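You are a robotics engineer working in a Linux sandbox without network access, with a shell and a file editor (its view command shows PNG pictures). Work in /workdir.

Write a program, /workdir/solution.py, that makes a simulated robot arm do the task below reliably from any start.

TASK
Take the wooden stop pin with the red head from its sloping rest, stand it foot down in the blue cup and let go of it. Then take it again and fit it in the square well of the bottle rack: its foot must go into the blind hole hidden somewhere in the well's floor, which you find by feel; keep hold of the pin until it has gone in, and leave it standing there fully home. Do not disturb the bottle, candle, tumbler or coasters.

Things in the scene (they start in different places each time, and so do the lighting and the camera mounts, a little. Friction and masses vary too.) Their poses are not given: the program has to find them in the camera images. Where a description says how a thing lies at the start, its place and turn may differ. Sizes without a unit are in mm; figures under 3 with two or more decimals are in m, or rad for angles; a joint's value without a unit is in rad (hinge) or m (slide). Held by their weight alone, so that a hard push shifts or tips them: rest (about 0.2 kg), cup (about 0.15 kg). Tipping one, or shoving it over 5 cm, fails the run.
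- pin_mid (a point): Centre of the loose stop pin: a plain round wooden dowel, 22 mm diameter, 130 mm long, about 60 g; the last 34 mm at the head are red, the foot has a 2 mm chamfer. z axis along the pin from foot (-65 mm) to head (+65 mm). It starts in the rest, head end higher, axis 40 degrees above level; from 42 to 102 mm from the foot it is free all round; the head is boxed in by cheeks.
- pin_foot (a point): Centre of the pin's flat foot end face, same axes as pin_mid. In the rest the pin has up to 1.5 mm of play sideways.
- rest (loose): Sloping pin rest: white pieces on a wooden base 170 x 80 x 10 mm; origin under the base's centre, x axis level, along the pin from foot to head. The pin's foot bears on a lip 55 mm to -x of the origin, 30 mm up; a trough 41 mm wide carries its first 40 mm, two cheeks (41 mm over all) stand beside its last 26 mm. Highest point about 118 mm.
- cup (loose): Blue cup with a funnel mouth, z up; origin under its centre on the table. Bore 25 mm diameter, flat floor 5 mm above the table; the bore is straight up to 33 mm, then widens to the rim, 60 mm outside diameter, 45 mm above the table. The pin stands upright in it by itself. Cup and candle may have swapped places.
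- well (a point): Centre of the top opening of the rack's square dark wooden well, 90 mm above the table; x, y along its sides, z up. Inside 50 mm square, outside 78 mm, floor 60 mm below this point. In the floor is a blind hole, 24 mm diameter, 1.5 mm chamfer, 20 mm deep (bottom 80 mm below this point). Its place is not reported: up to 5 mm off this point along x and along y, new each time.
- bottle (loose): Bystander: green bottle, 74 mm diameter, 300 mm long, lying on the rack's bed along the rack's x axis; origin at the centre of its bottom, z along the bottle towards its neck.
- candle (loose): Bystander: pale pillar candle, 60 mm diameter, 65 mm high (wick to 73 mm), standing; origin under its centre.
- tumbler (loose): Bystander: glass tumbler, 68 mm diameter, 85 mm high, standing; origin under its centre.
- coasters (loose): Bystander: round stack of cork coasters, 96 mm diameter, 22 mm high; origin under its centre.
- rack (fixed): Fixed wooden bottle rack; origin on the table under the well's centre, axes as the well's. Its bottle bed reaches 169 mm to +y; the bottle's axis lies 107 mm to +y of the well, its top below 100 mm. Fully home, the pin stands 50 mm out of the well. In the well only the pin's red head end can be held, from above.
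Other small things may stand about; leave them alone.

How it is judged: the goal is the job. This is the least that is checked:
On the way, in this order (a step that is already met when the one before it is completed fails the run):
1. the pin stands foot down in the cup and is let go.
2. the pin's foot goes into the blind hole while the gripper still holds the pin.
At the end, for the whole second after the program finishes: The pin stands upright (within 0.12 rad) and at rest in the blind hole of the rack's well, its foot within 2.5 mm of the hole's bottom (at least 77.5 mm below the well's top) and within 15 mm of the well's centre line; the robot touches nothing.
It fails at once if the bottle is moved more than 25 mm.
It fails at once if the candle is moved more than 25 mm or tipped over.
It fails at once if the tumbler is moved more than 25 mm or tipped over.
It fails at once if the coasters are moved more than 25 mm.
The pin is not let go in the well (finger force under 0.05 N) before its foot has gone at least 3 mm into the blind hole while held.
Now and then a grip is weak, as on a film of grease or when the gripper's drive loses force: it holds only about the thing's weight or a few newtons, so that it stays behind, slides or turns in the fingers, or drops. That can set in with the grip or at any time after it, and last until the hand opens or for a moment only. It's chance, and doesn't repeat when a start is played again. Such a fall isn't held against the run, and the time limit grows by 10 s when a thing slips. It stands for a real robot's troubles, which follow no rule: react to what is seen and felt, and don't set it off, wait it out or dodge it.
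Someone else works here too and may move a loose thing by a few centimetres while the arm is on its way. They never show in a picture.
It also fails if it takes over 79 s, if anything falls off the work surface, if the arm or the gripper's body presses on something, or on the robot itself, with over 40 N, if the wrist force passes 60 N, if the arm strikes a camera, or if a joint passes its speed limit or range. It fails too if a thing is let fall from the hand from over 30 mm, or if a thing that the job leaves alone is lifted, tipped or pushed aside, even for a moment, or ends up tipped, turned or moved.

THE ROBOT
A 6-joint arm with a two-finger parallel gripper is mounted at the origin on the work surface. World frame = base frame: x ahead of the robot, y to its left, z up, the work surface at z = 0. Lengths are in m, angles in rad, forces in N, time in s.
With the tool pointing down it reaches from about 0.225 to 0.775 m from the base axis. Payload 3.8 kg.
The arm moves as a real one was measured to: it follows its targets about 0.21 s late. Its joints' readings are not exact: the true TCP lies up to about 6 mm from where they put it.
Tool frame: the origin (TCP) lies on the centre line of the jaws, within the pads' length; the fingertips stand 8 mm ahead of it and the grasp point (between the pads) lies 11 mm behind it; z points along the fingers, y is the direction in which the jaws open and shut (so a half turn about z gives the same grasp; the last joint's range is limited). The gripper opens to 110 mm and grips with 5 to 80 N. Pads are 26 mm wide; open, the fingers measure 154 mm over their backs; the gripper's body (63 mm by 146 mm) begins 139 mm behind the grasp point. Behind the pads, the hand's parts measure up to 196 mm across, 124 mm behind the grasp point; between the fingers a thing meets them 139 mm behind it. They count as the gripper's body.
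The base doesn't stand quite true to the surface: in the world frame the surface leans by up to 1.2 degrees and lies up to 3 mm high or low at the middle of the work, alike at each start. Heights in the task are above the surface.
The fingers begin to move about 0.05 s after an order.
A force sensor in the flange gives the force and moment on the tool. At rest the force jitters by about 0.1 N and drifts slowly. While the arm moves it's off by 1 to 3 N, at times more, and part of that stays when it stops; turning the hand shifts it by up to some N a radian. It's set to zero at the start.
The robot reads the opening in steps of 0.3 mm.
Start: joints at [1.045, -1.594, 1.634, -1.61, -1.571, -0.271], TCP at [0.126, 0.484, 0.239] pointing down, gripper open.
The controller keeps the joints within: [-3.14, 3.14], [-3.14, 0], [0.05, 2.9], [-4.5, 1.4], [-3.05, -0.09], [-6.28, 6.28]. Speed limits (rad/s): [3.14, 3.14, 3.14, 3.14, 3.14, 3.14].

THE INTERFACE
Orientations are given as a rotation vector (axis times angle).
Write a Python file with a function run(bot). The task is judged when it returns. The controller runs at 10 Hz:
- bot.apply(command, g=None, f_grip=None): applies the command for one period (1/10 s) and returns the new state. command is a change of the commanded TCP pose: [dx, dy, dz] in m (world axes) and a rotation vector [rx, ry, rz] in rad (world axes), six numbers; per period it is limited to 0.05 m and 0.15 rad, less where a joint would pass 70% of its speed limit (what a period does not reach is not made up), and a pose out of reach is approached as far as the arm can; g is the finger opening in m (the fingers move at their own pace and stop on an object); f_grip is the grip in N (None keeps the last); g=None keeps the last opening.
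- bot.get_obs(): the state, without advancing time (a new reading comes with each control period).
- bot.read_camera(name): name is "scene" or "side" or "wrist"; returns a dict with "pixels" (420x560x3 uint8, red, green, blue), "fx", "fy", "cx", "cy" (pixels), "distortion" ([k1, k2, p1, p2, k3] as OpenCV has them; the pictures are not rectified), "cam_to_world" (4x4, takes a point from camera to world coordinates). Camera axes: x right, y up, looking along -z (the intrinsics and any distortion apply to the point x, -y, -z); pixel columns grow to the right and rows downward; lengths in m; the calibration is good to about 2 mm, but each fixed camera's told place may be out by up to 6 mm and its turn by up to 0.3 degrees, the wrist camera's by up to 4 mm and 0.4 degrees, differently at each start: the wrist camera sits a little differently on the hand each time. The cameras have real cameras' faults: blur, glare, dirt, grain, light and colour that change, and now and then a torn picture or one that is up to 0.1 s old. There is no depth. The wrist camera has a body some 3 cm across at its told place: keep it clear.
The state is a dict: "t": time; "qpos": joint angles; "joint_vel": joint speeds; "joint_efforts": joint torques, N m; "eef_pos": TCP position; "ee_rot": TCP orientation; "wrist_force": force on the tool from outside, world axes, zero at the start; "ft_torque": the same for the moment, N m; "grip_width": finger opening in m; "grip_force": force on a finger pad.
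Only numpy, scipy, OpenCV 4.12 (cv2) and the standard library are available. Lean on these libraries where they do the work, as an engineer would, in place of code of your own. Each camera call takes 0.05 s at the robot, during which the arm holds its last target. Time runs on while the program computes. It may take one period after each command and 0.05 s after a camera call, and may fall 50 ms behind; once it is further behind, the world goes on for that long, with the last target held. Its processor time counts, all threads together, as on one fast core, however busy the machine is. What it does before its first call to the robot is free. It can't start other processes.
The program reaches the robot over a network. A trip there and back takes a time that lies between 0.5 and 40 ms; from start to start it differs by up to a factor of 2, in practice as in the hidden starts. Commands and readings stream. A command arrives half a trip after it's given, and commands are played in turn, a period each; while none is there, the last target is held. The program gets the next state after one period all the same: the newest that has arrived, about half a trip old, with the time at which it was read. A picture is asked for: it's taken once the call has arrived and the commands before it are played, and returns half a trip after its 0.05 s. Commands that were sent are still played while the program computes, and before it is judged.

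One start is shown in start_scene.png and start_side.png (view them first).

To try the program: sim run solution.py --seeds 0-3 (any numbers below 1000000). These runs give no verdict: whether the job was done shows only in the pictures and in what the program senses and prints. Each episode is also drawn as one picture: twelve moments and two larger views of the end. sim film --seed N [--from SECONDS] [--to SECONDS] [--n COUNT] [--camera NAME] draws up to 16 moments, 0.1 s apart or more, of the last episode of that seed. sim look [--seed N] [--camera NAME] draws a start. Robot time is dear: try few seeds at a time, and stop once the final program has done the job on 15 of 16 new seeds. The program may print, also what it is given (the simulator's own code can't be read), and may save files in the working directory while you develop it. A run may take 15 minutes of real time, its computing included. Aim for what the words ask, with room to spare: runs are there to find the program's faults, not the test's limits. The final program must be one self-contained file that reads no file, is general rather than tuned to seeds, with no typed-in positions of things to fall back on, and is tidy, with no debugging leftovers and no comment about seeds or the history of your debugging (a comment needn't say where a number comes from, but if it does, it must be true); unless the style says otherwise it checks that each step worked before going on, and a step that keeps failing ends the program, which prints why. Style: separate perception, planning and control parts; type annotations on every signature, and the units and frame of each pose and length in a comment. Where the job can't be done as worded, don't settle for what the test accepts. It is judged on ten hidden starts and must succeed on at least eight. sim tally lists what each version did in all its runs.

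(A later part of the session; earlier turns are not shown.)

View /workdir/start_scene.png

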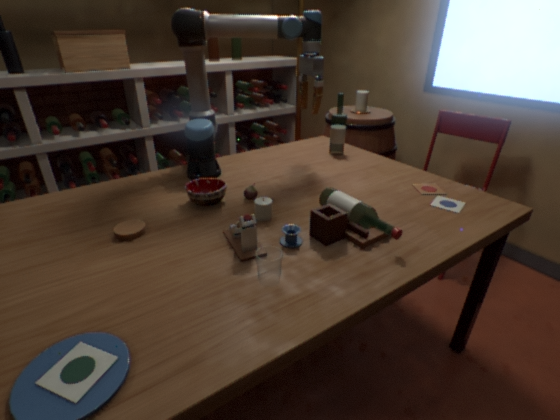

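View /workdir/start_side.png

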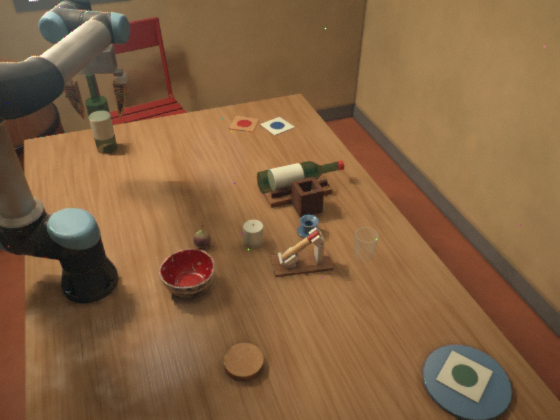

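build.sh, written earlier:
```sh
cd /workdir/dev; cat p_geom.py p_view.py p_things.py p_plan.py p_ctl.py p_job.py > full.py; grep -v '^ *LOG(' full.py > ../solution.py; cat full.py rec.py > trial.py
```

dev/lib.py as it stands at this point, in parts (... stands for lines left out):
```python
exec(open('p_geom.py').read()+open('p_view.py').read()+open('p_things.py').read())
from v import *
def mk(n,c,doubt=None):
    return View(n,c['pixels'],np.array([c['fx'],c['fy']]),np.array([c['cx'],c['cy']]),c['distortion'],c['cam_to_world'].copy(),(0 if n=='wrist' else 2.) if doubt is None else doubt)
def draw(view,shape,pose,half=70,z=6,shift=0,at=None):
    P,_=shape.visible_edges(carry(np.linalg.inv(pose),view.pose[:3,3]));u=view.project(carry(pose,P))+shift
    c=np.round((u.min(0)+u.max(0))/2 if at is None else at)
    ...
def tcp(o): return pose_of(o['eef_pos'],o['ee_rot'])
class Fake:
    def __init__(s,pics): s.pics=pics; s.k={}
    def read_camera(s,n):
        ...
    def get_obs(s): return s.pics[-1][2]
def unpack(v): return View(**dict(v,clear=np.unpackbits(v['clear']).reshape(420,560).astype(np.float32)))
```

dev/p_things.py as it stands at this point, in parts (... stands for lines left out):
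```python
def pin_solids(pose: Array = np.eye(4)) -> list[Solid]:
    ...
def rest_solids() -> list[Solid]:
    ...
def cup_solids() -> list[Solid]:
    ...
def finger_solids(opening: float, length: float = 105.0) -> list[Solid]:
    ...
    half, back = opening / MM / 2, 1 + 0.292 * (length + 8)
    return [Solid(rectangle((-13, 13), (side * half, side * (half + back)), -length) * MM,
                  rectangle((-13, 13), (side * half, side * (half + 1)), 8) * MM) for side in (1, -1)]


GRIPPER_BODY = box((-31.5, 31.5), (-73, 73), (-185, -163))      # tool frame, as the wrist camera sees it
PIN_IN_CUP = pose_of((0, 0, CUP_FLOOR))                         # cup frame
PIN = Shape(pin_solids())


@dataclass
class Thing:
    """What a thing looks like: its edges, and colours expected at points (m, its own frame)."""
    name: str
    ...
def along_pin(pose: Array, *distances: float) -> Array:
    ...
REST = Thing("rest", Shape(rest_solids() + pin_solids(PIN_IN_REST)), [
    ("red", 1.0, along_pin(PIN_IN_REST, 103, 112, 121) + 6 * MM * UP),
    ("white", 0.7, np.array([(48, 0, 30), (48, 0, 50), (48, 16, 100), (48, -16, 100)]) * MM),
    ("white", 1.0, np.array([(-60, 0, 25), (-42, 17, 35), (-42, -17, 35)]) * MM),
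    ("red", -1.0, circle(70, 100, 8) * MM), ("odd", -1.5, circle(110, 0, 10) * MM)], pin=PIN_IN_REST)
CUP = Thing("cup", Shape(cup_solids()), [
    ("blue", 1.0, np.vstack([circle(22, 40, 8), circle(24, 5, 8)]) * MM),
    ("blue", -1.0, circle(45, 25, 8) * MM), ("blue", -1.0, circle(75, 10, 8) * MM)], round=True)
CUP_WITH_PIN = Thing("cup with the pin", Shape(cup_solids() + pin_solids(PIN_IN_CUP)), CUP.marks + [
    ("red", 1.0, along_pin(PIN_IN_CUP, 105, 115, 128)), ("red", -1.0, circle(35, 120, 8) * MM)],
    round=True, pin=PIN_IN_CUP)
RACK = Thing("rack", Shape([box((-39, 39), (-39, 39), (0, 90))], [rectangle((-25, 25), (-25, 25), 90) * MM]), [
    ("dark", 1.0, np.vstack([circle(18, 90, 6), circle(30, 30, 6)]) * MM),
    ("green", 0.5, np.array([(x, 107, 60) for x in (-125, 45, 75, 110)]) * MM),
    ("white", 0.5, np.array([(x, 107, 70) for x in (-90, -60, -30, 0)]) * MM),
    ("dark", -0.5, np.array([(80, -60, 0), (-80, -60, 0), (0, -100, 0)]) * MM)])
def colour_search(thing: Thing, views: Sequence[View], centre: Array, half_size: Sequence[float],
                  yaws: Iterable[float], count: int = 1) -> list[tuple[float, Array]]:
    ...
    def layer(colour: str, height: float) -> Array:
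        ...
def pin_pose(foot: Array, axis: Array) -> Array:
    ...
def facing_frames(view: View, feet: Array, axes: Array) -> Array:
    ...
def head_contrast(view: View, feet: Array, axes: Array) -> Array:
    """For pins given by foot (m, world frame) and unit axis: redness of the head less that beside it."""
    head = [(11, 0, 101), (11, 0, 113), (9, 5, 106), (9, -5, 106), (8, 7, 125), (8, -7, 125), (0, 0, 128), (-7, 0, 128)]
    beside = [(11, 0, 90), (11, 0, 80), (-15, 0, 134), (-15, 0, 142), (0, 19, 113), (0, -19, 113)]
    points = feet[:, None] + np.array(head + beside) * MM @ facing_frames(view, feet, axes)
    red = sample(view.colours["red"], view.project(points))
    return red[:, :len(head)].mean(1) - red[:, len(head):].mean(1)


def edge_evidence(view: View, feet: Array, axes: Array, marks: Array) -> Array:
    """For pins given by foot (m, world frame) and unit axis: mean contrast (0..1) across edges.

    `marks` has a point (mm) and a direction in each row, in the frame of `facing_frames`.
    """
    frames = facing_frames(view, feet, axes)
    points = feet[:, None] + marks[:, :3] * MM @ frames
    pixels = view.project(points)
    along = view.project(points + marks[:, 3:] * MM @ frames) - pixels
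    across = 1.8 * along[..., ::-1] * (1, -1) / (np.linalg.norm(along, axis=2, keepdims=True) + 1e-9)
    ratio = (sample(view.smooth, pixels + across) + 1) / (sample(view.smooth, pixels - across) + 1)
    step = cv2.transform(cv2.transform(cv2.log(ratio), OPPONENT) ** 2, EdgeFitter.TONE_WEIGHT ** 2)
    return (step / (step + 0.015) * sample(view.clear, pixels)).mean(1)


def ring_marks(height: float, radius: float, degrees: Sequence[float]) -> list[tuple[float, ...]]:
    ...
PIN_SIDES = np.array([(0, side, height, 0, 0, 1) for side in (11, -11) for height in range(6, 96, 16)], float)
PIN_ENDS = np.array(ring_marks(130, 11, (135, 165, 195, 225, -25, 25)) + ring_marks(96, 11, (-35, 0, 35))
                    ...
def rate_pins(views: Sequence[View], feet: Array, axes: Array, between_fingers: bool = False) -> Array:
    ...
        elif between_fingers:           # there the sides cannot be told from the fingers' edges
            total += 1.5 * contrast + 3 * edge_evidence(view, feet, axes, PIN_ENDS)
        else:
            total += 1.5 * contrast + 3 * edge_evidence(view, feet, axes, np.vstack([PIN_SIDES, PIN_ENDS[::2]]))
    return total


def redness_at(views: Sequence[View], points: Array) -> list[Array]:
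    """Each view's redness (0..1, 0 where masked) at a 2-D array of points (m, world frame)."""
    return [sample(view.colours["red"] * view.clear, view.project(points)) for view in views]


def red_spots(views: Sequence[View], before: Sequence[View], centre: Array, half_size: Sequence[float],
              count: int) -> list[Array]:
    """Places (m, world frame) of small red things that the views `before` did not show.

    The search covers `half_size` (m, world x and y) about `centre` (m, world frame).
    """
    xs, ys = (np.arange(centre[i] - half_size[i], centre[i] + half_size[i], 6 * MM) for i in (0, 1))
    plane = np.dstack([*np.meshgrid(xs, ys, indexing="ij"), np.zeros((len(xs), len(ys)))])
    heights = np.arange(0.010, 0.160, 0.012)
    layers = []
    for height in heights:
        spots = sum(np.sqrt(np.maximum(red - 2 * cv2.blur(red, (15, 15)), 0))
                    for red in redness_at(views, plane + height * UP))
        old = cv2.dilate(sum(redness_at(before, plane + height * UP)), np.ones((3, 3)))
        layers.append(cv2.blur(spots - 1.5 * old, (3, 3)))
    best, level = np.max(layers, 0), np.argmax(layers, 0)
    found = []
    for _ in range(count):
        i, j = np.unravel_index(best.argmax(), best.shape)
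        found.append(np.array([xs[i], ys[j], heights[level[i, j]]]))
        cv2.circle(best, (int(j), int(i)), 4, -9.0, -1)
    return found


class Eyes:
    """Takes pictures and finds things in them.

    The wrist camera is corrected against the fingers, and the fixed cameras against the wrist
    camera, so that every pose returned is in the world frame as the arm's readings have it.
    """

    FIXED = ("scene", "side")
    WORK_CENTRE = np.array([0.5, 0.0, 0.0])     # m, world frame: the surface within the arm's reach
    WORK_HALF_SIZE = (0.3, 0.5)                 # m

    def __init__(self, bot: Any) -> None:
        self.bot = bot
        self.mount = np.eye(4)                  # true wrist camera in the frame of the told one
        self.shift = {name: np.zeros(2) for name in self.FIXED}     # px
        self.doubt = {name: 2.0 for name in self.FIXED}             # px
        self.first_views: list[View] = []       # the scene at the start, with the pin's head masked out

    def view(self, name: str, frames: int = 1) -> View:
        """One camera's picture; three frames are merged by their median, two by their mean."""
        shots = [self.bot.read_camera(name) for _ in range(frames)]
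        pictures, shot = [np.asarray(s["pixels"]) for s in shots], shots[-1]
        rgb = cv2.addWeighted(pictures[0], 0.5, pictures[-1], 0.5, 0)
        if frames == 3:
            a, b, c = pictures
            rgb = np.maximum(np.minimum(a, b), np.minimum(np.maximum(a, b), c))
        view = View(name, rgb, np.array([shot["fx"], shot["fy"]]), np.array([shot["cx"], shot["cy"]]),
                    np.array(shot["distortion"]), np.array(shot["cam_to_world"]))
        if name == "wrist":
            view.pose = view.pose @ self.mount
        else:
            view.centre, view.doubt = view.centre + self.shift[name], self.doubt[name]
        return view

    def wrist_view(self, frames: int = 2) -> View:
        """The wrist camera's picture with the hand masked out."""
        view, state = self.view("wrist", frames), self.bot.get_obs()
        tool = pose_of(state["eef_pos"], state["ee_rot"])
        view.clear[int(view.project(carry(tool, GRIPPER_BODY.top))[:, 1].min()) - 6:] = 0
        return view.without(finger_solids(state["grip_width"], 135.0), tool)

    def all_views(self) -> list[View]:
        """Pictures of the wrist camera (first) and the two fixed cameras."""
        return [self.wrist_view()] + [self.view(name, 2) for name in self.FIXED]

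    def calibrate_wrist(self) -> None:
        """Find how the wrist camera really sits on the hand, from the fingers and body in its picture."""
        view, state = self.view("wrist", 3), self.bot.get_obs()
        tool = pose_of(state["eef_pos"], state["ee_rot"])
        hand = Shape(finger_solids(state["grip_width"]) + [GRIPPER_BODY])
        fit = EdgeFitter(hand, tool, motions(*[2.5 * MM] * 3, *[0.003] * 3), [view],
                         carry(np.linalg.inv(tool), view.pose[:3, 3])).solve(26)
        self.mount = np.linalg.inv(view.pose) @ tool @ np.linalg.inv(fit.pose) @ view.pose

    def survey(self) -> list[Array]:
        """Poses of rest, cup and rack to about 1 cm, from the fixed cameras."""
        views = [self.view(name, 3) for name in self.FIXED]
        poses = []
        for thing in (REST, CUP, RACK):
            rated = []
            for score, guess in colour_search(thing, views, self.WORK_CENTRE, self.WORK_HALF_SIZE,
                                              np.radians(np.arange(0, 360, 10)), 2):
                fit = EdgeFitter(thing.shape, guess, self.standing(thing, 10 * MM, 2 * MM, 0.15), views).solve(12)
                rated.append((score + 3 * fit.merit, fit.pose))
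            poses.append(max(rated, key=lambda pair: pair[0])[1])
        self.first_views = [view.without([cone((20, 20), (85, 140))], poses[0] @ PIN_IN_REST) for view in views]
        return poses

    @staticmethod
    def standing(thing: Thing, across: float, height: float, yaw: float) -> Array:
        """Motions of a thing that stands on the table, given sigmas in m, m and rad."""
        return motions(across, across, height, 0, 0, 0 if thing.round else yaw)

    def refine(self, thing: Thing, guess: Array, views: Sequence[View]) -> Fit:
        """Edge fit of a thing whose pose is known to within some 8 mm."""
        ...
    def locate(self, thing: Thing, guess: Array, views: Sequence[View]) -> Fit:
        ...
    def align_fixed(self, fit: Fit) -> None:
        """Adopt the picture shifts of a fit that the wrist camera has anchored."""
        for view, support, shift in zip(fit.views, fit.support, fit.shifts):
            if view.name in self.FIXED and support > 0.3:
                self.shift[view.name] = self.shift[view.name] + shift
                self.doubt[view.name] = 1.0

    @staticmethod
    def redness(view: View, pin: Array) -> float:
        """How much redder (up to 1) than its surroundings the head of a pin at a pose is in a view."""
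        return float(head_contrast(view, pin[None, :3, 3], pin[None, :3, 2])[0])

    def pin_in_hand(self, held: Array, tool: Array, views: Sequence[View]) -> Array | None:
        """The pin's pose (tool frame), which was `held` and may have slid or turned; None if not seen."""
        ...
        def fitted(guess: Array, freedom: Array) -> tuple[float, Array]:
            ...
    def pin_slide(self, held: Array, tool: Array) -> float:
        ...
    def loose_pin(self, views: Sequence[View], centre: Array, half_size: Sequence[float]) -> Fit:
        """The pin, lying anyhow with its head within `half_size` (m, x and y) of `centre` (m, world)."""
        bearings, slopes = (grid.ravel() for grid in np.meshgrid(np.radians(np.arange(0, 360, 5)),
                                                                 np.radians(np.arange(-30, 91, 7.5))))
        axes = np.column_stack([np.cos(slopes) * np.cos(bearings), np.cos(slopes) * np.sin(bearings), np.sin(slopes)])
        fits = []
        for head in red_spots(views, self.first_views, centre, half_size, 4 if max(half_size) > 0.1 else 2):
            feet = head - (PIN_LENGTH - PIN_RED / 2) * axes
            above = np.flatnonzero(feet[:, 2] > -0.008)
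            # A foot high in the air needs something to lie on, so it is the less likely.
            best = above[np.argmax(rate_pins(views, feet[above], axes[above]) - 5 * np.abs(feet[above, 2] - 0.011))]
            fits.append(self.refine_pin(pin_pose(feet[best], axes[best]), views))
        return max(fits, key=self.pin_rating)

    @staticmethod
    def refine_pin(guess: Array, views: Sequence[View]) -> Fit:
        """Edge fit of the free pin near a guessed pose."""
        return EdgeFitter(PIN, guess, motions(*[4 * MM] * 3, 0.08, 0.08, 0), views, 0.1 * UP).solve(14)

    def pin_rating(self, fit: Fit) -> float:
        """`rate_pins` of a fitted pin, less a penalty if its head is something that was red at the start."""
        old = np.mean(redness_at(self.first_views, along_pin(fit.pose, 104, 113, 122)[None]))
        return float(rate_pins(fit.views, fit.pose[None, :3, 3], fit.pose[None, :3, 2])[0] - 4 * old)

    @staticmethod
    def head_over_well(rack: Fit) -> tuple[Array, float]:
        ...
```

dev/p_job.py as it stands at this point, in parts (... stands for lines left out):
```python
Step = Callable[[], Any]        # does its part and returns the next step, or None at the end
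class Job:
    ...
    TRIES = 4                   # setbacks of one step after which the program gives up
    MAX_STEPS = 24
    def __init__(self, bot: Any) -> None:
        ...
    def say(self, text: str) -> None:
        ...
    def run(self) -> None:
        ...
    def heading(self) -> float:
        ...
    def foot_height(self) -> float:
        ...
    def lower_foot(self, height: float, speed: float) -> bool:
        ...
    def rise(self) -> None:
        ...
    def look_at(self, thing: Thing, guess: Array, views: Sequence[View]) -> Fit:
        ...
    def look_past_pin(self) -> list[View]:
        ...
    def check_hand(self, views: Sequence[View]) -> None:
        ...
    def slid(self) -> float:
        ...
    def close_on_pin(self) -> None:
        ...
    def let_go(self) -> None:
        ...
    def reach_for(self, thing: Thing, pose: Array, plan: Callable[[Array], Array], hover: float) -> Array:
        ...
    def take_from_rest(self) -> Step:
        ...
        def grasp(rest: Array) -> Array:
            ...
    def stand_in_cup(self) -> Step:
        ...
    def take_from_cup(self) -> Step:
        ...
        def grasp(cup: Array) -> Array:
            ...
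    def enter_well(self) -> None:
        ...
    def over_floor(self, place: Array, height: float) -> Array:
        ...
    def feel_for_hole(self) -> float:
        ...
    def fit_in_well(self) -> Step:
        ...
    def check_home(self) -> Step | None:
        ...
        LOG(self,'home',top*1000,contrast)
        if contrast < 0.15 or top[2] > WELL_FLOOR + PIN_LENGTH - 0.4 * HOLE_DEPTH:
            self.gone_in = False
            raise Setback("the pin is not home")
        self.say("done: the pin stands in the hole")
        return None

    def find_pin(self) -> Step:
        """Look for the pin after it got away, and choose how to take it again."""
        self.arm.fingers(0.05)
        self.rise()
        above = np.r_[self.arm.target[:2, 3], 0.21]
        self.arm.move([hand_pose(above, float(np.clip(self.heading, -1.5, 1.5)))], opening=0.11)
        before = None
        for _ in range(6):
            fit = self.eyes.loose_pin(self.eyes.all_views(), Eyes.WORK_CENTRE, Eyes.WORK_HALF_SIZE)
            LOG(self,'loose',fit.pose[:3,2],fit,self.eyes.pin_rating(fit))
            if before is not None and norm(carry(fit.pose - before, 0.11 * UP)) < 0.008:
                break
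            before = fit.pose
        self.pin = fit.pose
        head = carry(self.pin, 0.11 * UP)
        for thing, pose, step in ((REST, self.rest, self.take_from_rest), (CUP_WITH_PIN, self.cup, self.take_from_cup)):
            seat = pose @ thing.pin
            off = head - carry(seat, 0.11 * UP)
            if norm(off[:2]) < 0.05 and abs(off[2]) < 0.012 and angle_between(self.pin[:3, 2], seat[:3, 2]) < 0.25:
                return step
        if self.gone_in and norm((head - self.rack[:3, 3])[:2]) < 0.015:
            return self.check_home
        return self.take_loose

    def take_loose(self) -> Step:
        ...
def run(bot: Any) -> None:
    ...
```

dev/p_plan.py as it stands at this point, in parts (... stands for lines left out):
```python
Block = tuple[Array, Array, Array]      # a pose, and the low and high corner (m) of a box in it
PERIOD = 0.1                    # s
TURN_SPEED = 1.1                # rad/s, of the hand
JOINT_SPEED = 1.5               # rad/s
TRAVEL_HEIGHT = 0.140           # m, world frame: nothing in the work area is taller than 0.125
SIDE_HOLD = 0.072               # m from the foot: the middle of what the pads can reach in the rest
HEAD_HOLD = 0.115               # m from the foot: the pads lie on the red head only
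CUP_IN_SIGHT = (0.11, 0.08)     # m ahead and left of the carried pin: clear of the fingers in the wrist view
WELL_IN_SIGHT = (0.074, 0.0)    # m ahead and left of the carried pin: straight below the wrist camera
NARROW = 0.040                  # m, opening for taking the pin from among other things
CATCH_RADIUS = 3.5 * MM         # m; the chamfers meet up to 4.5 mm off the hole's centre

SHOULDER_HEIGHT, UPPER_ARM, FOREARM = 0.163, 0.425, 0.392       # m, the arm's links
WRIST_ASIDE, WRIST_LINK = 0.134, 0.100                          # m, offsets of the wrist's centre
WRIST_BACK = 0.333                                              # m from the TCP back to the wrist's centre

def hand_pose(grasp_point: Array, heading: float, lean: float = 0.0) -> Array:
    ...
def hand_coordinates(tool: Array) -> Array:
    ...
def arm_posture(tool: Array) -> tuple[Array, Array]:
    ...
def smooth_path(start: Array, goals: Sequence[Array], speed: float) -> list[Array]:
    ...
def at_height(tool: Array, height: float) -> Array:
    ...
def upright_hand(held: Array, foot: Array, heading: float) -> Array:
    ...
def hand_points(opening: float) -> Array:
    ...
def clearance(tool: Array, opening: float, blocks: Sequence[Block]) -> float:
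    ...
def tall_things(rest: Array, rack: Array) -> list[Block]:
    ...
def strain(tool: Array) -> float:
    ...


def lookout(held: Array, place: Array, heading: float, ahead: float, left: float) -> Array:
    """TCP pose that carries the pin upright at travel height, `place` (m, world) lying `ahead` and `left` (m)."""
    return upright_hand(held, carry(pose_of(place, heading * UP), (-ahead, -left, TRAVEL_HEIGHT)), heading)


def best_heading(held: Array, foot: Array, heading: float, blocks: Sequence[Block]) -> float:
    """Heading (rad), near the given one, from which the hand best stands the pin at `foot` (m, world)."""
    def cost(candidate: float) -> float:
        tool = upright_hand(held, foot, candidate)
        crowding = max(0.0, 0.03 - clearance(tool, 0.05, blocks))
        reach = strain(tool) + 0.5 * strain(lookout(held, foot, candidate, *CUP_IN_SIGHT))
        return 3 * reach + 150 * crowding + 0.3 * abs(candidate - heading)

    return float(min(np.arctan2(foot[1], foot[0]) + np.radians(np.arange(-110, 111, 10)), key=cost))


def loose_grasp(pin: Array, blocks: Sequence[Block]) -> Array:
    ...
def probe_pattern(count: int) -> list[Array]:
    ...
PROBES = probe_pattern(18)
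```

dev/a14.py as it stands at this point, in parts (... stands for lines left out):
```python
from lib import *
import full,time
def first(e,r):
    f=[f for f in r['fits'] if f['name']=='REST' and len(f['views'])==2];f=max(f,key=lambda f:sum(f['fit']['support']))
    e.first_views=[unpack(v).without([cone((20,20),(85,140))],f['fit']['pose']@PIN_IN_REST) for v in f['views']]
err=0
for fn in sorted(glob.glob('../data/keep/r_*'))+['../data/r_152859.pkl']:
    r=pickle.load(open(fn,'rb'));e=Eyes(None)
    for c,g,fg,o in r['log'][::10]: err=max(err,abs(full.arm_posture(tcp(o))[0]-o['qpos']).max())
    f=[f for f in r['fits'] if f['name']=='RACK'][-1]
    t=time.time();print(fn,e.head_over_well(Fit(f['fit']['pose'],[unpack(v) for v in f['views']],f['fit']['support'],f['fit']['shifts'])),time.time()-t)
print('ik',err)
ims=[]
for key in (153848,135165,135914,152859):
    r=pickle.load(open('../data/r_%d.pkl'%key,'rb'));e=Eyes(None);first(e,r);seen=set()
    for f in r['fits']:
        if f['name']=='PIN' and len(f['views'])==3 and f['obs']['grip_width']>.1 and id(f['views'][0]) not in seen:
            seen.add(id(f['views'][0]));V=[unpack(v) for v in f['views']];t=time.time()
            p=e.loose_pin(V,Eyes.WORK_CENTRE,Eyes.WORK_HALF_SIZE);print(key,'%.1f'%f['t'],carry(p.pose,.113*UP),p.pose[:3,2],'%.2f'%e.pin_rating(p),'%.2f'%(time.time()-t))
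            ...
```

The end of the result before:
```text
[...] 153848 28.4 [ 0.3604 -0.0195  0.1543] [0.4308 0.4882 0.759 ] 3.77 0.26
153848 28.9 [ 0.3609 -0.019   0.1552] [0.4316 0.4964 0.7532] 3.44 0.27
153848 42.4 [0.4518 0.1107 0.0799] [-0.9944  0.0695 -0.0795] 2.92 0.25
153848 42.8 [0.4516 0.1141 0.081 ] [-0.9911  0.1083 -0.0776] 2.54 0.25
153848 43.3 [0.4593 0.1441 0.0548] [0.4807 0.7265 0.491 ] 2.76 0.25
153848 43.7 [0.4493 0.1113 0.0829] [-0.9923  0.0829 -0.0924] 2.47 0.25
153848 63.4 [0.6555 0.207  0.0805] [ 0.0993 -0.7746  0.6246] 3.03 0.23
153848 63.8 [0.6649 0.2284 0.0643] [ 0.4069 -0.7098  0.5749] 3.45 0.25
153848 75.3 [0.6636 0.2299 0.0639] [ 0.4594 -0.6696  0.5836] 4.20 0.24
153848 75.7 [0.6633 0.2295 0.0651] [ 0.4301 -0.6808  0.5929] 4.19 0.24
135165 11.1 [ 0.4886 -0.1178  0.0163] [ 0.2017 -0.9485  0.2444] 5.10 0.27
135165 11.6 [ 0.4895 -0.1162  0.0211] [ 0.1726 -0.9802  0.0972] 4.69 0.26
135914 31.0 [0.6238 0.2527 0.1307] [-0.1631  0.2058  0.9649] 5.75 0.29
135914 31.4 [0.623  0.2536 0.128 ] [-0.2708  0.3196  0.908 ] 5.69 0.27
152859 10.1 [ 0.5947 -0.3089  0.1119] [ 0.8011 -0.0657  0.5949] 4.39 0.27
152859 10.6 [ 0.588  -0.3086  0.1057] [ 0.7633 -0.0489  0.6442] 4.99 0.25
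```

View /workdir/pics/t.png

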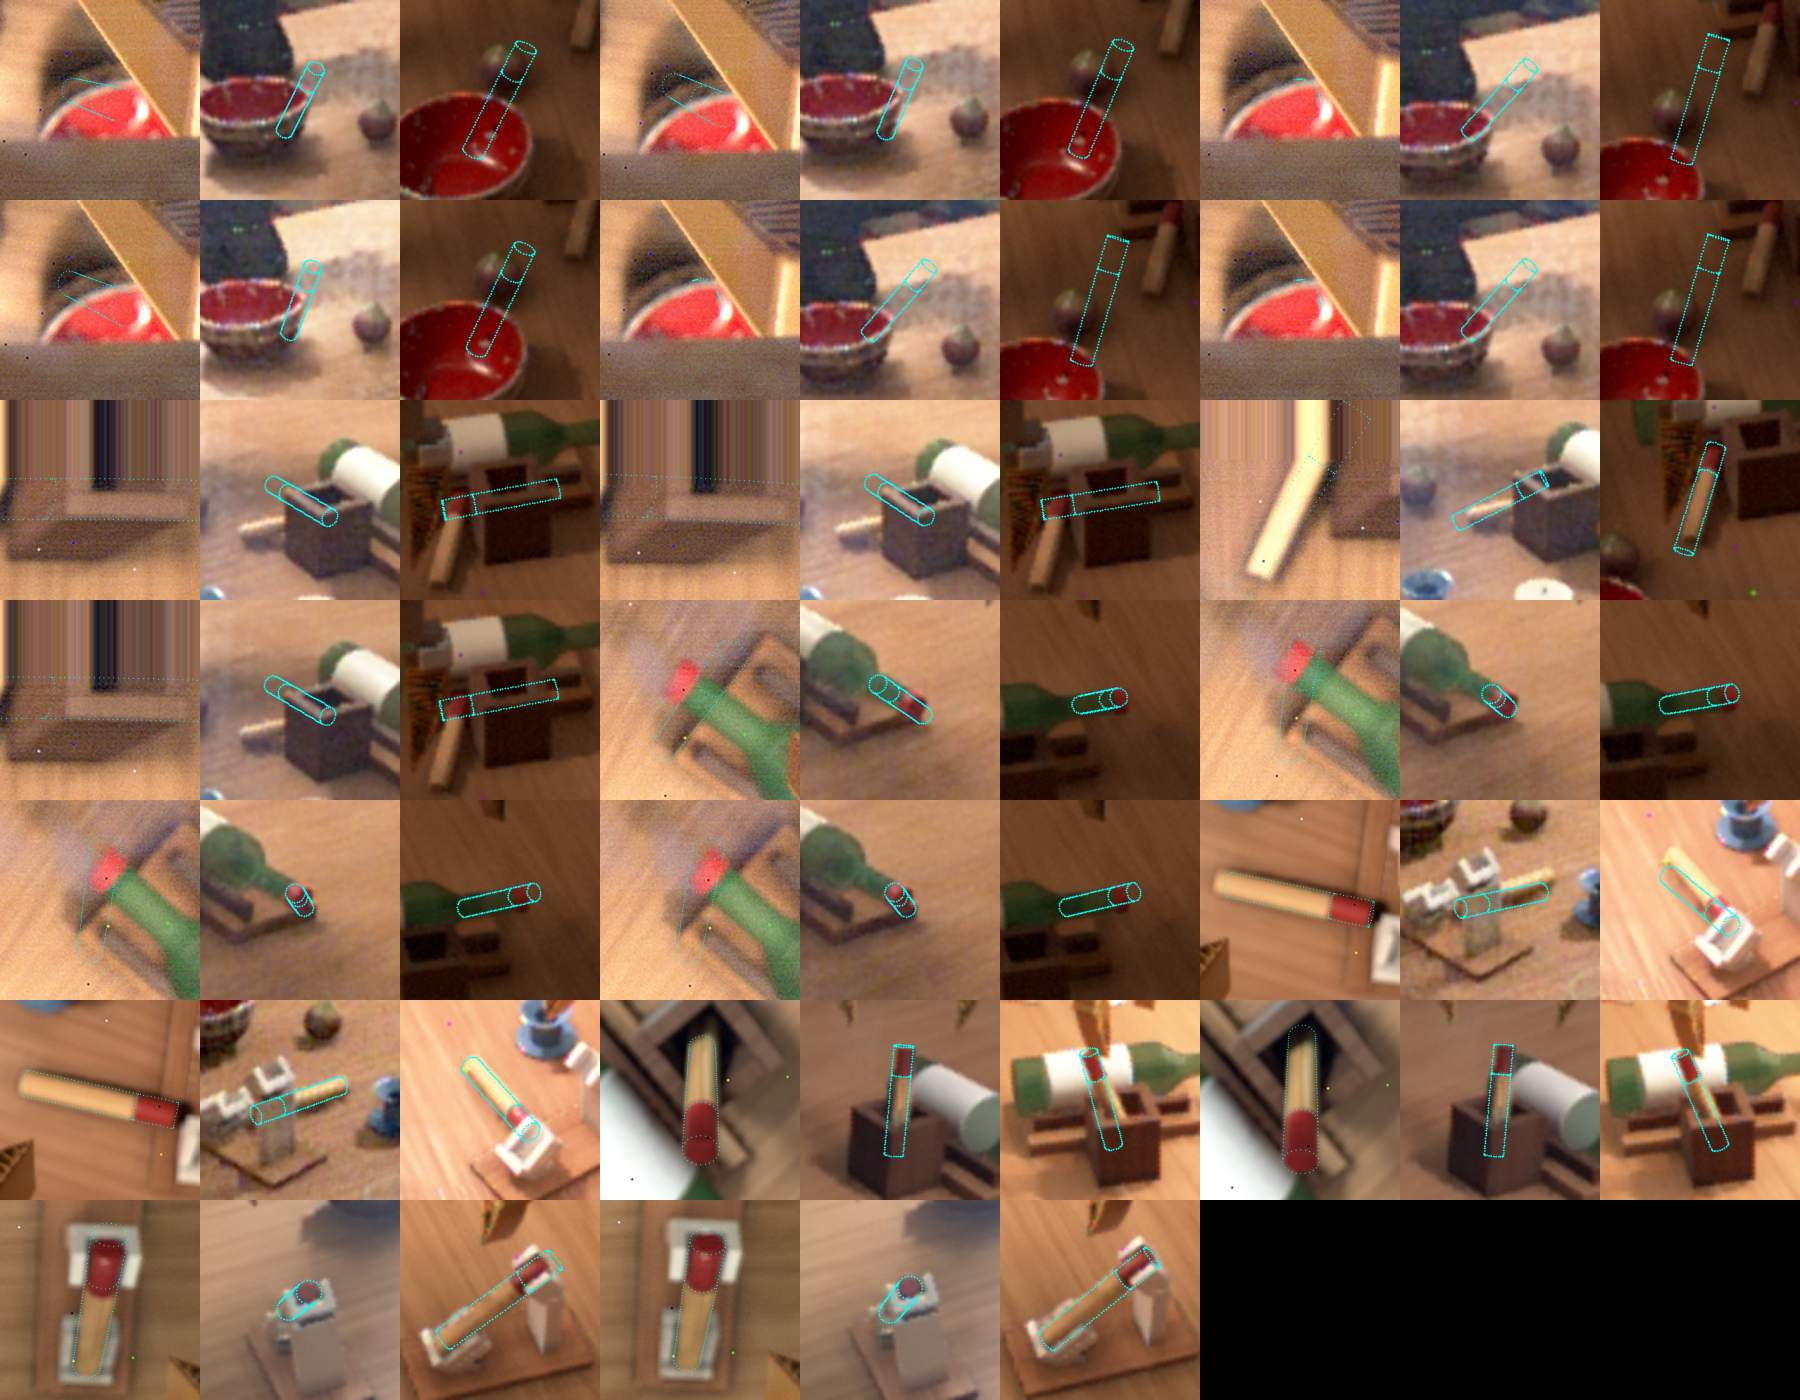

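```bash
cd /workdir/dev; export OPENBLAS_NUM_THREADS=1; python3 - <<'EOF'
s=open('p_things.py').read()
s=s.replace('''    red = sample(view.colours["red"], view.project(points))
    return red[:, :len(head)]''','''    pixels = view.project(points)
    red = sample(view.colours["red"], pixels) * sample(view.clear, pixels)
    return red[:, :len(head)]''')
a=s.index('def redness_at');b=s.index('class Eyes')
s=s[:a]+'''def red_spots(views: Sequence[View], known: Callable[[Array], Array], centre: Array,
              half_size: Sequence[float], count: int) -> list[Array]:
    """Places (m, world frame) of small red things, other than those where `known(points)` is high.

    The search covers `half_size` (m, world x and y) about `centre` (m, world frame).
    """
    xs, ys = (np.arange(centre[i] - half_size[i], centre[i] + half_size[i], 6 * MM) for i in (0, 1))
    plane = np.dstack([*np.meshgrid(xs, ys, indexing="ij"), np.zeros((len(xs), len(ys)))])
    heights = np.arange(0.010, 0.160, 0.012)
    layers = []
    for height in heights:
        reds = [sample(view.colours["red"] * view.clear, view.project(plane + height * UP)) for view in views]
        spots = sum(np.sqrt(np.maximum(red - 2 * cv2.blur(red, (15, 15)), 0)) for red in reds)
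        layers.append(cv2.blur(spots, (3, 3)) - 2.5 * known(plane + height * UP) - height)
    best, level = np.max(layers, 0), np.argmax(layers, 0)
    found = []
    for _ in range(count):
        i, j = np.unravel_index(best.argmax(), best.shape)
        found.append(np.array([xs[i], ys[j], heights[level[i, j]]]))
        cv2.circle(best, (int(j), int(i)), 4, -9.0, -1)
    return found


'''+s[b:]
s=s.replace("red_spots(views, self.first_views, centre,","red_spots(views, self.red_before, centre,")
s=s.replace('''        self.first_views = [view.without([cone((20, 20), (85, 140))], poses[0] @ PIN_IN_REST) for view in views]
''','''        self.first_views = [view.without(pin_solids(), poses[0] @ PIN_IN_REST) for view in views]
''').replace("with the pin's head masked out","with the pin masked out")
a=s.index('    def pin_rating');b=s.index('    @staticmethod\n    def head_over_well')
s=s[:a]+'''    def red_before(self, points: Array) -> Array:
        """How red (0..1) it was at the start around a 2-D array of points (m, world frame)."""
        return np.mean([sample(cv2.dilate(cv2.blur(view.colours["red"] * view.clear, (3, 3)), np.ones((7, 7))),
                               view.project(points)) for view in self.first_views], 0)

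    def pin_rating(self, fit: Fit) -> float:
        """`rate_pins` of a fitted pin, less what was there to be seen at the start already."""
        feet, axes = fit.pose[None, :3, 3], fit.pose[None, :3, 2]
        old = 4 * self.red_before(along_pin(fit.pose, 104, 113, 122)[None]).mean() + rate_pins(self.first_views, feet, axes)[0]
        return float(rate_pins(fit.views, feet, axes)[0] - old)

'''+s[b:]
open('p_things.py','w').write(s)

s=open('p_job.py').read()
a=s.index('        above = np.r_[self.arm.target');b=s.index('        head = carry(self.pin, 0.11 * UP)\n')
s=s[:a]+'''        self.pin = self.search_table()
'''+s[b:]
s=s.replace('''    def find_pin(self)''','''    def search_table(self) -> Array:
        """Pose of the pin, once the wrist camera has a good view of it lying still."""
        heading = float(np.clip(self.heading, -1.5, 1.5))
        spot = self.arm.target[:3, 3] * (1, 1, 0)       # m, world frame: where the camera is to look down
        for offset in SEARCH_TOUR:
            self.arm.move([vantage(spot + offset, heading)], opening=0.11)
            before = None
            for _ in range(4):
                fit = self.eyes.loose_pin(self.eyes.all_views(), Eyes.WORK_CENTRE, (0.36, 0.55))
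                LOG(self,'loose',fit.pose[:3,2],fit,self.eyes.pin_rating(fit),self.eyes.redness(fit.views[0], fit.pose))
                if self.eyes.pin_rating(fit) < 2.6 or self.eyes.redness(fit.views[0], fit.pose) < 0.2:
                    break
                if before is not None and norm(carry(fit.pose - before, 0.11 * UP)[:2]) < 0.010:
                    return fit.pose
                before = fit.pose
        raise Setback("the pin is nowhere to be seen")

    def find_pin(self)''')
open('p_job.py','w').write(s)
s=open('p_plan.py').read()
s=s.replace('''def best_heading''','''def vantage(spot: Array, heading: float) -> Array:
    """TCP pose from which the wrist camera overlooks the table around `spot` (m, world frame)."""
    place = carry(pose_of(spot, heading * UP), (-0.074, 0, 0))[:2]
    return hand_pose(np.r_[place * np.clip(norm(place), 0.33, 0.70) / norm(place), 0.24], heading)


def best_heading''').replace("NARROW = 0.040","""# m, world frame: where to look for a lost pin, one place after the other, from where it was lost
SEARCH_TOUR = np.array([(0, 0, 0), (-0.1, 0.1, 0), (-0.1, -0.12, 0), (0.12, -0.12, 0), (0.12, 0.15, 0)])
NARROW = 0.040""")
open('p_plan.py','w').write(s)
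s=open('a14.py').read()
s=s.replace("[cone((20,20),(85,140))]","pin_solids()").replace("'%.2f'%e.pin_rating(p),","'%.2f'%e.pin_rating(p),'%.2f'%e.redness(V[0],p.pose),")
open('a14.py','w').write(s)
EOF
sh build.sh; python3 a14.py
```

```text
../data/keep/r_133276.pkl (array([-0.004,  0.   ,  0.14 ]), 0.9443374872207642) 0.1334843635559082
../data/keep/r_135165.pkl (array([-0.004, -0.002,  0.14 ]), 0.9153119325637817) 0.13271307945251465
../data/keep/r_135914.pkl (array([-0.004,  0.004,  0.14 ]), 0.9919368028640747) 0.13401412963867188
../data/keep/r_149795.pkl (array([0.   , 0.002, 0.14 ]), 0.9353611469268799) 0.12262177467346191
../data/keep/r_152859.pkl (array([-0.002, -0.002,  0.14 ]), 0.9587359428405762) 0.1384577751159668
../data/keep/r_153848.pkl (array([0.002, 0.002, 0.142]), 0.9576444625854492) 0.14931392669677734
../data/keep/r_167019.pkl (array([0.002, 0.   , 0.138]), 0.9160284996032715) 0.12143325805664062
../data/keep/r_168076.pkl (array([0.  , 0.  , 0.14]), 0.9378854632377625) 0.1257343292236328
../data/r_152859.pkl (array([-0.002, -0.002,  0.14 ]), 0.9885467886924744) 0.11537408828735352
ik 0.002368261937156557
153848 26.6 [ 0.3396 -0.0401  0.1261] [0.3822 0.4916 0.7825] 2.96 0.47 0.35
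153848 27.0 [0.4651 0.1681 0.0314] [0.4593 0.8631 0.2101] 2.05 0.13 0.33
153848 27.5 [ 0.3614 -0.0186  0.1553] [0.4341 0.4949 0.7527] 2.69 0.37 0.29
153848 27.9 [ 0.3605 -0.0184  0.1554] [0.4745 0.433  0.7664] 2.22 0.50 0.27
153848 28.4 [ 0.3604 -0.0195  0.1543] [0.4308 0.4882 0.759 ] 2.99 0.37 0.29
153848 28.9 [ 0.3609 -0.019   0.1552] [0.4316 0.4964 0.7532] 2.64 0.37 0.30
153848 42.4 [0.3818 0.4258 0.0569] [ 0.3024 -0.7962  0.524 ] 0.92 0.00 0.27
153848 42.8 [0.378  0.4117 0.0662] [ 0.0643 -0.8226  0.565 ] 0.85 0.00 0.26
153848 43.3 [0.2552 0.1844 0.0102] [-0.1096 -0.9924  0.0558] 1.01 0.00 0.29
153848 43.7 [0.4386 0.1036 0.0906] [-0.4254 -0.5009  0.7538] 0.54 0.02 0.28
153848 63.4 [0.4629 0.1788 0.0239] [-0.9861 -0.0032 -0.166 ] 1.20 0.21 0.29
153848 63.8 [0.4629 0.1734 0.0277] [0.4164 0.8998 0.1304] 2.18 0.20 0.29
153848 75.3 [0.6404 0.1692 0.1051] [-0.2095 -0.761   0.614 ] 1.41 0.00 0.29
153848 75.7 [0.6629 0.2237 0.0665] [ 0.4119 -0.6953  0.589 ] 1.19 0.47 0.28
135165 11.1 [ 0.4886 -0.1178  0.0163] [ 0.2017 -0.9485  0.2444] 4.95 0.95 0.28
135165 11.6 [ 0.4895 -0.1162  0.0211] [ 0.1726 -0.9802  0.0972] 4.50 0.87 0.26
135914 31.0 [0.6238 0.2527 0.1307] [-0.1631  0.2058  0.9649] 4.91 0.98 0.30
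135914 31.4 [0.623  0.2536 0.128 ] [-0.2708  0.3196  0.908 ] 4.78 0.98 0.29
152859 10.1 [ 0.5878 -0.3087  0.1045] [ 0.7642 -0.0505  0.643 ] 4.95 1.00 0.29
152859 10.6 [ 0.588  -0.3086  0.1057] [ 0.7633 -0.0489  0.6442] 4.85 0.99 0.28
```

```bash
cd /workdir/dev; export OPENBLAS_NUM_THREADS=1; python3 - <<'EOF'
s=open('p_job.py').read()
a=s.index('    def search_table');b=s.index('    def find_pin')
s=s[:a]+'''    def search_table(self) -> Array:
        """Pose of the pin, once the wrist camera has a good view of it lying still."""
        heading = float(np.clip(self.heading, -1.5, 1.5))
        tour = list(self.arm.target[:3, 3] * (1, 1, 0) + SEARCH_TOUR)       # m, world frame
        rated: list[tuple[float, Array]] = []
        for index in range(len(SEARCH_TOUR)):
            self.arm.move([vantage(tour[index], heading)], opening=0.11)
            before = None
            for _ in range(4):
                fit = self.eyes.loose_pin(self.eyes.all_views(), Eyes.WORK_CENTRE, (0.36, 0.55))
                rating, head = self.eyes.pin_rating(fit), carry(fit.pose, HEAD_HOLD * UP)
                LOG(self,'loose',head,fit.pose[:3,2],fit,round(rating,2),self.eyes.redness(fit.views[0], fit.pose))
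                rated.append((rating, fit.pose))
                if rating < Eyes.SURE:
                    break
                if before is not None and norm((head - before)[:2]) < 0.012:
                    return fit.pose
                before = head
            if rating > Eyes.SURE / 2 and min(norm((head - spot)[:2]) for spot in tour[:index + 1]) > 0.06:
                tour.insert(index + 1, head * (1, 1, 0))
        rating, pin = max(rated, key=lambda pair: pair[0])
        if rating < 0.7 * Eyes.SURE:
            raise Setback("the pin is nowhere to be seen")
        return pin

'''+s[b:]
s=s.replace("carry(self.pin, 0.11 * UP)","carry(self.pin, HEAD_HOLD * UP)").replace("carry(seat, 0.11 * UP)","carry(seat, HEAD_HOLD * UP)")
open('p_job.py','w').write(s)
s=open('p_things.py').read()
s=s.replace('''    WORK_HALF_SIZE = (0.3, 0.5)                 # m
''','''    WORK_HALF_SIZE = (0.3, 0.5)                 # m
    SURE = 3.5                                  # `pin_rating` of a pin that is seen beyond doubt
''')
open('p_things.py','w').write(s)
EOF
sh build.sh; (cat trial.py; echo "INJECT={135165:(1,1.9),153848:(2,1.9),133276:(2,.75),167019:(1,1.2)}") > inj.py; cd ..; sim run dev/inj.py --seeds 3,5,6,8 | grep -v -E ' (red|joint|slide|closed) ' | cut -c1-200
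```

```text
seed 3: ran (49.63 s, 2.39 s of it while the program computed)
  peaks (forces smoothed over 0.04 s; joint_speed as a share of its limit): {'wrist_N': 16.46, 'joint_speed': 0.48}; upsets: ['cup was moved 25 mm at 8.8 s']
  printed:
       4.0 rest [ 0.5659 -0.2515  0.0035 -0.088 ] [0.44 0.63 0.64] [-1.4  0.7  1.7  2.1]
       5.9 rest [ 0.5664 -0.2518  0.0034 -0.0881] [0.39 0.65 0.64] [-0.1 -0.3  0.3 -0.1]
      6.8 s  took the pin from the rest
       10.2 held [0.0549 0.     0.0354] [-0.7661 -0.     -0.6428] (array([0.0564, 0.    , 0.0365]), array([-0.7658, -0.    , -0.643 ])) [ 5.43  5.46 -0.    0.    1.  ]
       10.2 cup [ 0.662   0.0994 -0.0004  0.    ] [0.65 0.81 0.87] [ 0.3  0.4  0.9 -0. ]
       13.0 held [0.0564 0.     0.0365] [-0.7658 -0.     -0.643 ] (array([0.0567, 0.    , 0.0369]), array([-0.7664, -0.    , -0.6424])) [6.46 6.46 0.   0.   1.  ]
       13.0 cup [ 0.6612  0.0987 -0.0031  0.    ] [0.63 0.82 0.88] [ 0.7 -0.2  1.1 -0.8]
       15.5 held [0.0567 0.     0.0369] [-0.7664 -0.     -0.6424] (array([0.0576, 0.    , 0.0375]), array([-0.7699, -0.    , -0.6381])) [6.45 6.4  0.   0.   1.  ]
       15.5 cup [ 0.6612  0.0983 -0.0023  0.    ] [0.78 0.75 0.85] [ 0.1  0.   0.1 -0. ]
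       20.4 cupfloor 0.0034264380305274863 [0.0006 0.    ] [-0.2631  0.0486  6.3009]
       23.6 cup with the pin [ 0.6599  0.0988 -0.0008  0.    ] [0.6  0.76 0.84] [ 0.2  0.4 -0.2  0.4]
       25.4 cup with the pin [0.6604 0.0986 0.0006 0.    ] [0.54 0.76 0.76] [-0.   0.4 -0.   0.3]
     26.1 s  the pin stands in the cup
       INJECTED drop at 27.1 [0.6609 0.0987 0.1909]
     27.7 s  fit_in_well: the pin slipped out of the fingers
       29.2 loose [0.6603 0.0991 0.1153] [-0.0172  0.0055  0.9998] [0.6623 0.0985 0.0003 0.    ] [0.74 0.7  0.77] [ 0.  -0.7 -0.4 -1.2] 4.73 0.8143083453178406
       29.2 loose [0.6602 0.0991 0.1159] [-0.0142  0.0073  0.9999] [0.6619 0.0983 0.001  0.0001] [0.76 0.69 0.78] [-0.2 -0.5 -0.4 -1.2] 4.71 0.8061257600784302
       31.5 cup with the pin [0.6604 0.0985 0.0005 0.    ] [0.68 0.77 0.84] [ 0.   0.3 -0.1  0.3]
       33.2 cup with the pin [0.6607 0.0984 0.0004 0.    ] [0.6  0.77 0.79] [-0.1 -0.   0.1 -0. ]
     33.2 s  the pin stands in the cup
       36.3 held [-0.0001  0.      0.104 ] [-0. -0. -1.] (array([0.0022, 0.    , 0.1055]), array([-0.008, -0.   , -1.   ])) [5.31 5.3  0.   0.   0.83]
       36.3 rack [ 0.5574  0.1035 -0.0013  0.078 ] [0.51 0.78 0.82] [ 0.4  0.1  0.2 -0.5]
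       42.6 probe [0. 0. 0.] True -1.53 [-1.4068  0.0496 12.5001] [ 0.4997 -0.1079 28.4701]
       44.6 probe [-3.  -3.5  0. ] False -11.08 [-0.728   1.0189 -0.0568] [-3.7499 -2.3703 17.3923]
     46.1 s  the pin went 20 mm into the hole
       47.9 home [ -4.  -2. 142.] 0.9701288938522339
     47.9 s  done: the pin stands in the hole
    rec 133276
seed 5: ran (51.92 s, 2.06 s of it while the program computed)
  peaks (forces smoothed over 0.04 s; joint_speed as a share of its limit): {'wrist_N': 15.31, 'joint_speed': 0.47}
  printed:
       3.7 rest [ 0.5152 -0.1519  0.0027  0.2255] [0.45 0.68 0.65] [-2.5  0.1 -0.  -0.7]
       5.6 rest [ 0.5161 -0.1519  0.0029  0.2276] [0.4  0.67 0.65] [-0.4 -0.2 -0.4  0.7]
      6.5 s  took the pin from the rest
       INJECTED drop at 8.3 [ 0.4817 -0.0689  0.1984]
      8.9 s  stand_in_cup: the pin slipped out of the fingers
       11.0 loose [ 0.5664 -0.0612  0.007 ] [ 0.9417 -0.3354 -0.0253] [ 0.4581 -0.0227  0.0099  2.7781] [0.66 0.67 0.6 ] [ 1.2 -0.9  0.4  2.2] 4.56 0.7901787161827087
       11.0 loose [ 0.5663 -0.0611  0.0068] [ 0.9425 -0.332  -0.0394] [ 0.458  -0.0229  0.0114  2.7805] [0.65 0.65 0.63] [ 1.  -0.7 -1.5  2.2] 4.45 0.728420615196228
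       14.9 loose2 [ 0.9473 -0.3203  0.0075] [ 0.4589 -0.0239  0.0121 -0.1819] [0.57 0.58 0.66 0.53] [ 1.2  0.2  0.3 -0.5] 8.748536311089993
     19.6 s  took the pin from where it lay
       23.5 held [0.0805 0.     0.0729] [-0.7612 -0.     -0.6485] (array([0.0778, 0.    , 0.0768]), array([-0.7435, -0.    , -0.6687])) [ 5.58  5.55  0.   -0.03  0.8 ]
       23.5 cup [ 0.5609  0.0115 -0.0007  0.    ] [0.65 0.8  0.86] [ 0.8 -0.2  1.  -0.4]
       25.9 held [0.0778 0.     0.0768] [-0.7435 -0.     -0.6687] (array([0.0781, 0.    , 0.0773]), array([-0.7436, -0.    , -0.6686])) [6.38 6.39 0.   0.03 0.9 ]
       25.9 cup [0.562  0.0108 0.0002 0.    ] [0.63 0.77 0.8 ] [-0.  -0.2 -0.3  0.1]
       30.6 cupfloor 0.006837444620390177 [ 0.0007 -0.0002] [0.2691 0.6685 7.4312]
       33.3 cup with the pin [ 0.5633  0.0121 -0.0007  0.    ] [0.66 0.77 0.8 ] [-0.3 -0.5 -0.6  0.2]
       35.0 cup with the pin [ 0.5638  0.0117 -0.0001  0.    ] [0.63 0.76 0.78] [ 0.  -0.  -0.2  0.1]
     35.0 s  the pin stands in the cup
       38.6 held [-0.0004  0.      0.1035] [-0.0001 -0.     -1.    ] (array([0.0013, 0.    , 0.1028]), array([-0.0044, -0.    , -1.    ])) [5.22 5.15 0.   0.   0.86]
       38.6 rack [ 0.491   0.2579 -0.0047 -0.1019] [0.57 0.7  0.75] [ 1.   0.8 -0.1 -0.9]
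       44.6 probe [0. 0. 0.] True 0.51 [-1.2617 -0.6005 11.8301] [ 0.4931  0.0258 30.509 ]
       46.9 probe [-3.  -3.5  0. ] False -11.28 [-0.1284  0.9801  0.3794] [-3.297  -3.3167 19.2276]
     48.4 s  the pin went 20 mm into the hole
       50.2 home [ -4.   0. 140.] 0.9254854917526245
     50.2 s  done: the pin stands in the hole
    rec 135165
seed 6: ran (49.93 s, 2.62 s of it while the program computed)
  peaks (forces smoothed over 0.04 s; joint_speed as a share of its limit): {'wrist_N': 11.57, 'joint_speed': 0.39}
  printed:
       3.9 rest [ 0.6159 -0.2296  0.0041  0.2949] [0.4  0.59 0.72] [-1.7  0.3  2.8 -1.5]
       5.9 rest [ 0.6163 -0.2298  0.004   0.2939] [0.34 0.59 0.64] [ 0.  -0.2 -0.1 -0.2]
      6.7 s  took the pin from the rest
       9.3 held [0.0549 0.     0.0352] [-0.766  -0.     -0.6428] (array([0.0558, 0.    , 0.0365]), array([-0.7661, -0.    , -0.6428])) [ 5.62  5.6  -0.    0.    1.  ]
       9.3 cup [ 0.5736 -0.0809 -0.0005  0.    ] [0.65 0.73 0.85] [-0.  -0.9 -0.4  0.1]
       11.8 held [0.0558 0.     0.0365] [-0.7661 -0.     -0.6428] (array([0.0569, 0.    , 0.0369]), array([-0.7702, -0.    , -0.6378])) [ 4.57  4.56 -0.    0.03  0.5 ]
       11.8 cup [ 0.5728 -0.083   0.0002  0.    ] [0.64 0.67 0.85] [ 0.6 -0.1  0.2 -0.4]
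       16.8 cupfloor 0.001803108414631882 [0.0004 0.0001] [-1.1548  0.5302  9.9029]
       19.8 cup with the pin [ 0.5705 -0.0817  0.0021  0.    ] [0.59 0.67 0.76] [ 0.6  0.6  0.5 -0.1]
       21.6 cup with the pin [ 0.5703 -0.0821  0.0017  0.    ] [0.56 0.7  0.79] [ 0.1 -0.1  0.2 -0.2]
     21.6 s  the pin stands in the cup
       INJECTED drop at 24.2 [0.4749 0.0774 0.2439]
       24.7 held [0.0002 0.     0.1042] [-0.0001 -0.     -1.    ] None [ 0.45  1.1  -0.01  0.36 -0.01]
     24.7 s  fit_in_well: the pin is no longer in the hand
       26.6 loose [0.3083 0.0998 0.0093] [-0.7822  0.6028  0.1574] [ 0.3983  0.0305 -0.0088  2.447 ] [0.61 0.51 0.56] [ 1.3  0.2  0.2 -0.4] 4.04 0.9338682293891907
       26.6 loose [0.3101 0.0979 0.0078] [-0.8189  0.5737 -0.0159] [ 0.4043  0.0319  0.0096 -0.3061] [0.6  0.65 0.64] [ 1.2  0.5  0.5 -0.6] 3.63 0.8156828284263611
       31.5 loose2 [-0.8188  0.5739  0.0153] [0.4055 0.0321 0.0074 2.5324] [0.47 0.48 0.69 0.66] [ 0.7 -0.1 -0.1 -0.2] 6.640689134597778
     37.2 s  took the pin from where it lay
       41.4 held [ 0.115   0.     -0.0007] [-0.9999 -0.     -0.0162] (array([ 0.1172,  0.    , -0.0017]), array([-1.    , -0.    , -0.0094])) [ 4.82  4.79 -0.   -0.15  0.97]
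       41.4 cup [ 0.5695 -0.0787  0.0028  0.    ] [0.   0.74 0.35] [-0.6  0.8 -0.5 -1.5]
     41.4 s  stand_in_cup: the cup is not where it was
       42.4 held [ 0.1172  0.     -0.0017] [-1.     -0.     -0.0094] (array([ 0.117 ,  0.    , -0.0021]), array([-1.    ,  0.    ,  0.0006])) [ 4.77  4.7   0.   -0.15  0.97]
       42.4 cup [ 0.5707 -0.0792  0.0032  0.    ] [0.   0.71 0.36] [-0.5  0.7 -0.2 -1.5]
     42.4 s  stand_in_cup: the cup is not where it was
       43.4 held [ 0.117   0.     -0.0021] [-1.      0.      0.0006] (array([ 0.1177,  0.    , -0.0024]), array([-1.    ,  0.    ,  0.0066])) [ 4.85  4.71  0.   -0.15  1.  ]
       43.4 cup [ 0.5702 -0.08    0.0021  0.    ] [0.   0.74 0.37] [-0.3  0.4 -0.2 -0.7]
       45.8 held [ 0.1177  0.     -0.0024] [-1.      0.      0.0066] (array([0.1166, 0.    , 0.0193]), array([-0.9853, -0.    , -0.1708])) [ 4.68  5.21  0.   -0.18  0.99]
       45.8 cup [ 0.5695 -0.0812  0.0002  0.    ] [0.   0.66 0.25] [ 0.5 -0.2  0.1  1.1]
     45.8 s  stand_in_cup: the cup is not where it was
       48.1 held [0.1166 0.     0.0193] [-0.9853 -0.     -0.1708] (array([0.1165, 0.    , 0.0188]), array([-0.9857, -0.    , -0.1683])) [4.94 4.91 0.   0.   1.  ]
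       48.1 cup [ 0.5664 -0.0745  0.0036  0.    ] [0.   0.72 0.3 ] [-0.8  1.4 -1.2 -2.3]
     48.1 s  stand_in_cup: the cup is not where it was
     48.1 s  giving up: stand_in_cup failed 4 times, last because the cup is not where it was
    rec 153848
seed 8: ran (51.09 s, 2.0 s of it while the program computed)
  peaks (forces smoothed over 0.04 s; joint_speed as a share of its limit): {'wrist_N': 17.44, 'joint_speed': 0.47}; upsets: ['cup was moved 16 mm at 4.6 s']
  printed:
       3.7 rest [ 0.509  -0.1718 -0.0014 -0.1973] [0.42 0.5  0.56] [-1.3  0.8  1.7  1.8]
       5.8 rest [ 0.5093 -0.1718 -0.0001 -0.2009] [0.38 0.54 0.59] [0.  0.5 0.2 0.2]
      6.6 s  took the pin from the rest
       INJECTED drop at 7.7 [ 0.5092 -0.1708  0.192 ]
      8.3 s  stand_in_cup: the pin slipped out of the fingers
       10.3 loose [ 0.5397 -0.1786  0.102 ] [ 0.7648 -0.1411  0.6286] [ 0.4518 -0.1624  0.0297 -0.1747] [0.51 0.56 0.8 ] [ 1.   0.  -0.3 -0.6] 5.2 0.9996508955955505
       10.3 loose [ 0.5397 -0.1785  0.1019] [ 0.7628 -0.1413  0.6309] [ 0.452  -0.1623  0.0293 -0.1747] [0.53 0.56 0.8 ] [ 0.8  0.2 -0.2 -0.6] 5.2 0.999459445476532
       12.6 rest [ 0.5072 -0.1723 -0.0007 -0.1642] [0.41 0.52 0.59] [ 0.2  0.1 -0.1  0.1]
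       14.5 rest [ 0.5076 -0.172  -0.0001 -0.1645] [0.37 0.54 0.58] [0.1 0.3 0.2 0.3]
     15.3 s  took the pin from the rest
       18.1 held [0.055  0.     0.0349] [-0.766  -0.     -0.6429] (array([0.0553, 0.    , 0.0347]), array([-0.7634, -0.    , -0.6459])) [ 5.62  5.58 -0.    0.    0.97]
       18.1 cup [ 0.6228 -0.0765 -0.0031  0.    ] [0.59 0.73 0.59] [ 0.9 -0.1  0.2 -0.7]
       20.6 held [0.0553 0.     0.0347] [-0.7634 -0.     -0.6459] (array([0.0564, 0.    , 0.0352]), array([-0.769 , -0.    , -0.6392])) [6.23 6.2  0.   0.   0.96]
       20.6 cup [ 0.6224 -0.0764 -0.0024  0.    ] [0.59 0.72 0.6 ] [ 0.2  0.1  0.3 -0.2]
       25.5 cupfloor 0.004963174930114434 [0.0003 0.    ] [0.4915 0.0145 7.4633]
       28.6 cup with the pin [ 0.621  -0.0745 -0.0006  0.    ] [0.67 0.7  0.64] [-0.1  0.5  0.3  0.1]
       30.3 cup with the pin [ 0.6214 -0.0744  0.0006  0.    ] [0.63 0.71 0.59] [-0.1  0.3 -0.2  0.2]
     30.3 s  the pin stands in the cup
       34.5 held [-0.0002  0.      0.1028] [-0.0001 -0.     -1.    ] (array([0.0016, 0.    , 0.1013]), array([-0.0049, -0.    , -1.    ])) [3.92 3.78 0.   0.   0.24]
       34.5 rack [ 0.4188  0.3314 -0.0065  0.2176] [0.55 0.76 0.6 ] [ 1.1  0.5 -0.1 -0. ]
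       40.2 probe [0. 0. 0.] True 1.75 [-0.9244 -0.4435 12.8764] [ 0.5495  0.0576 31.749 ]
       41.5 probe [-3.  -3.5  0. ] True 0.33 [-0.7351  0.1191 13.7186] [-2.4412 -3.2632 32.0768]
       42.8 probe [3.  3.5 0. ] True -0.43 [-1.2694 -1.4181 12.7161] [ 3.3915  3.2613 31.6506]
       44.1 probe [-4.   3.5  0. ] True -0.09 [-0.7998 -0.3367 13.8675] [-3.423   3.5822 31.9876]
       46.1 probe [ 4.  -3.5  0. ] False -11.04 [0.1856 0.6959 0.3203] [ 4.0831 -2.0724 21.0369]
     47.6 s  the pin went 20 mm into the hole
       49.4 home [  4.   0. 140.] 0.9827544689178467
     49.4 s  done: the pin stands in the hole
    rec 167019
seed 3 drawn, picture: /workdir/pics/film_47_3.png
seed 5 drawn, picture: /workdir/pics/film_47_5.png
seed 6 drawn, picture: /workdir/pics/film_47_6.png
seed 8 drawn, picture: /workdir/pics/film_47_8.png
4 run
```

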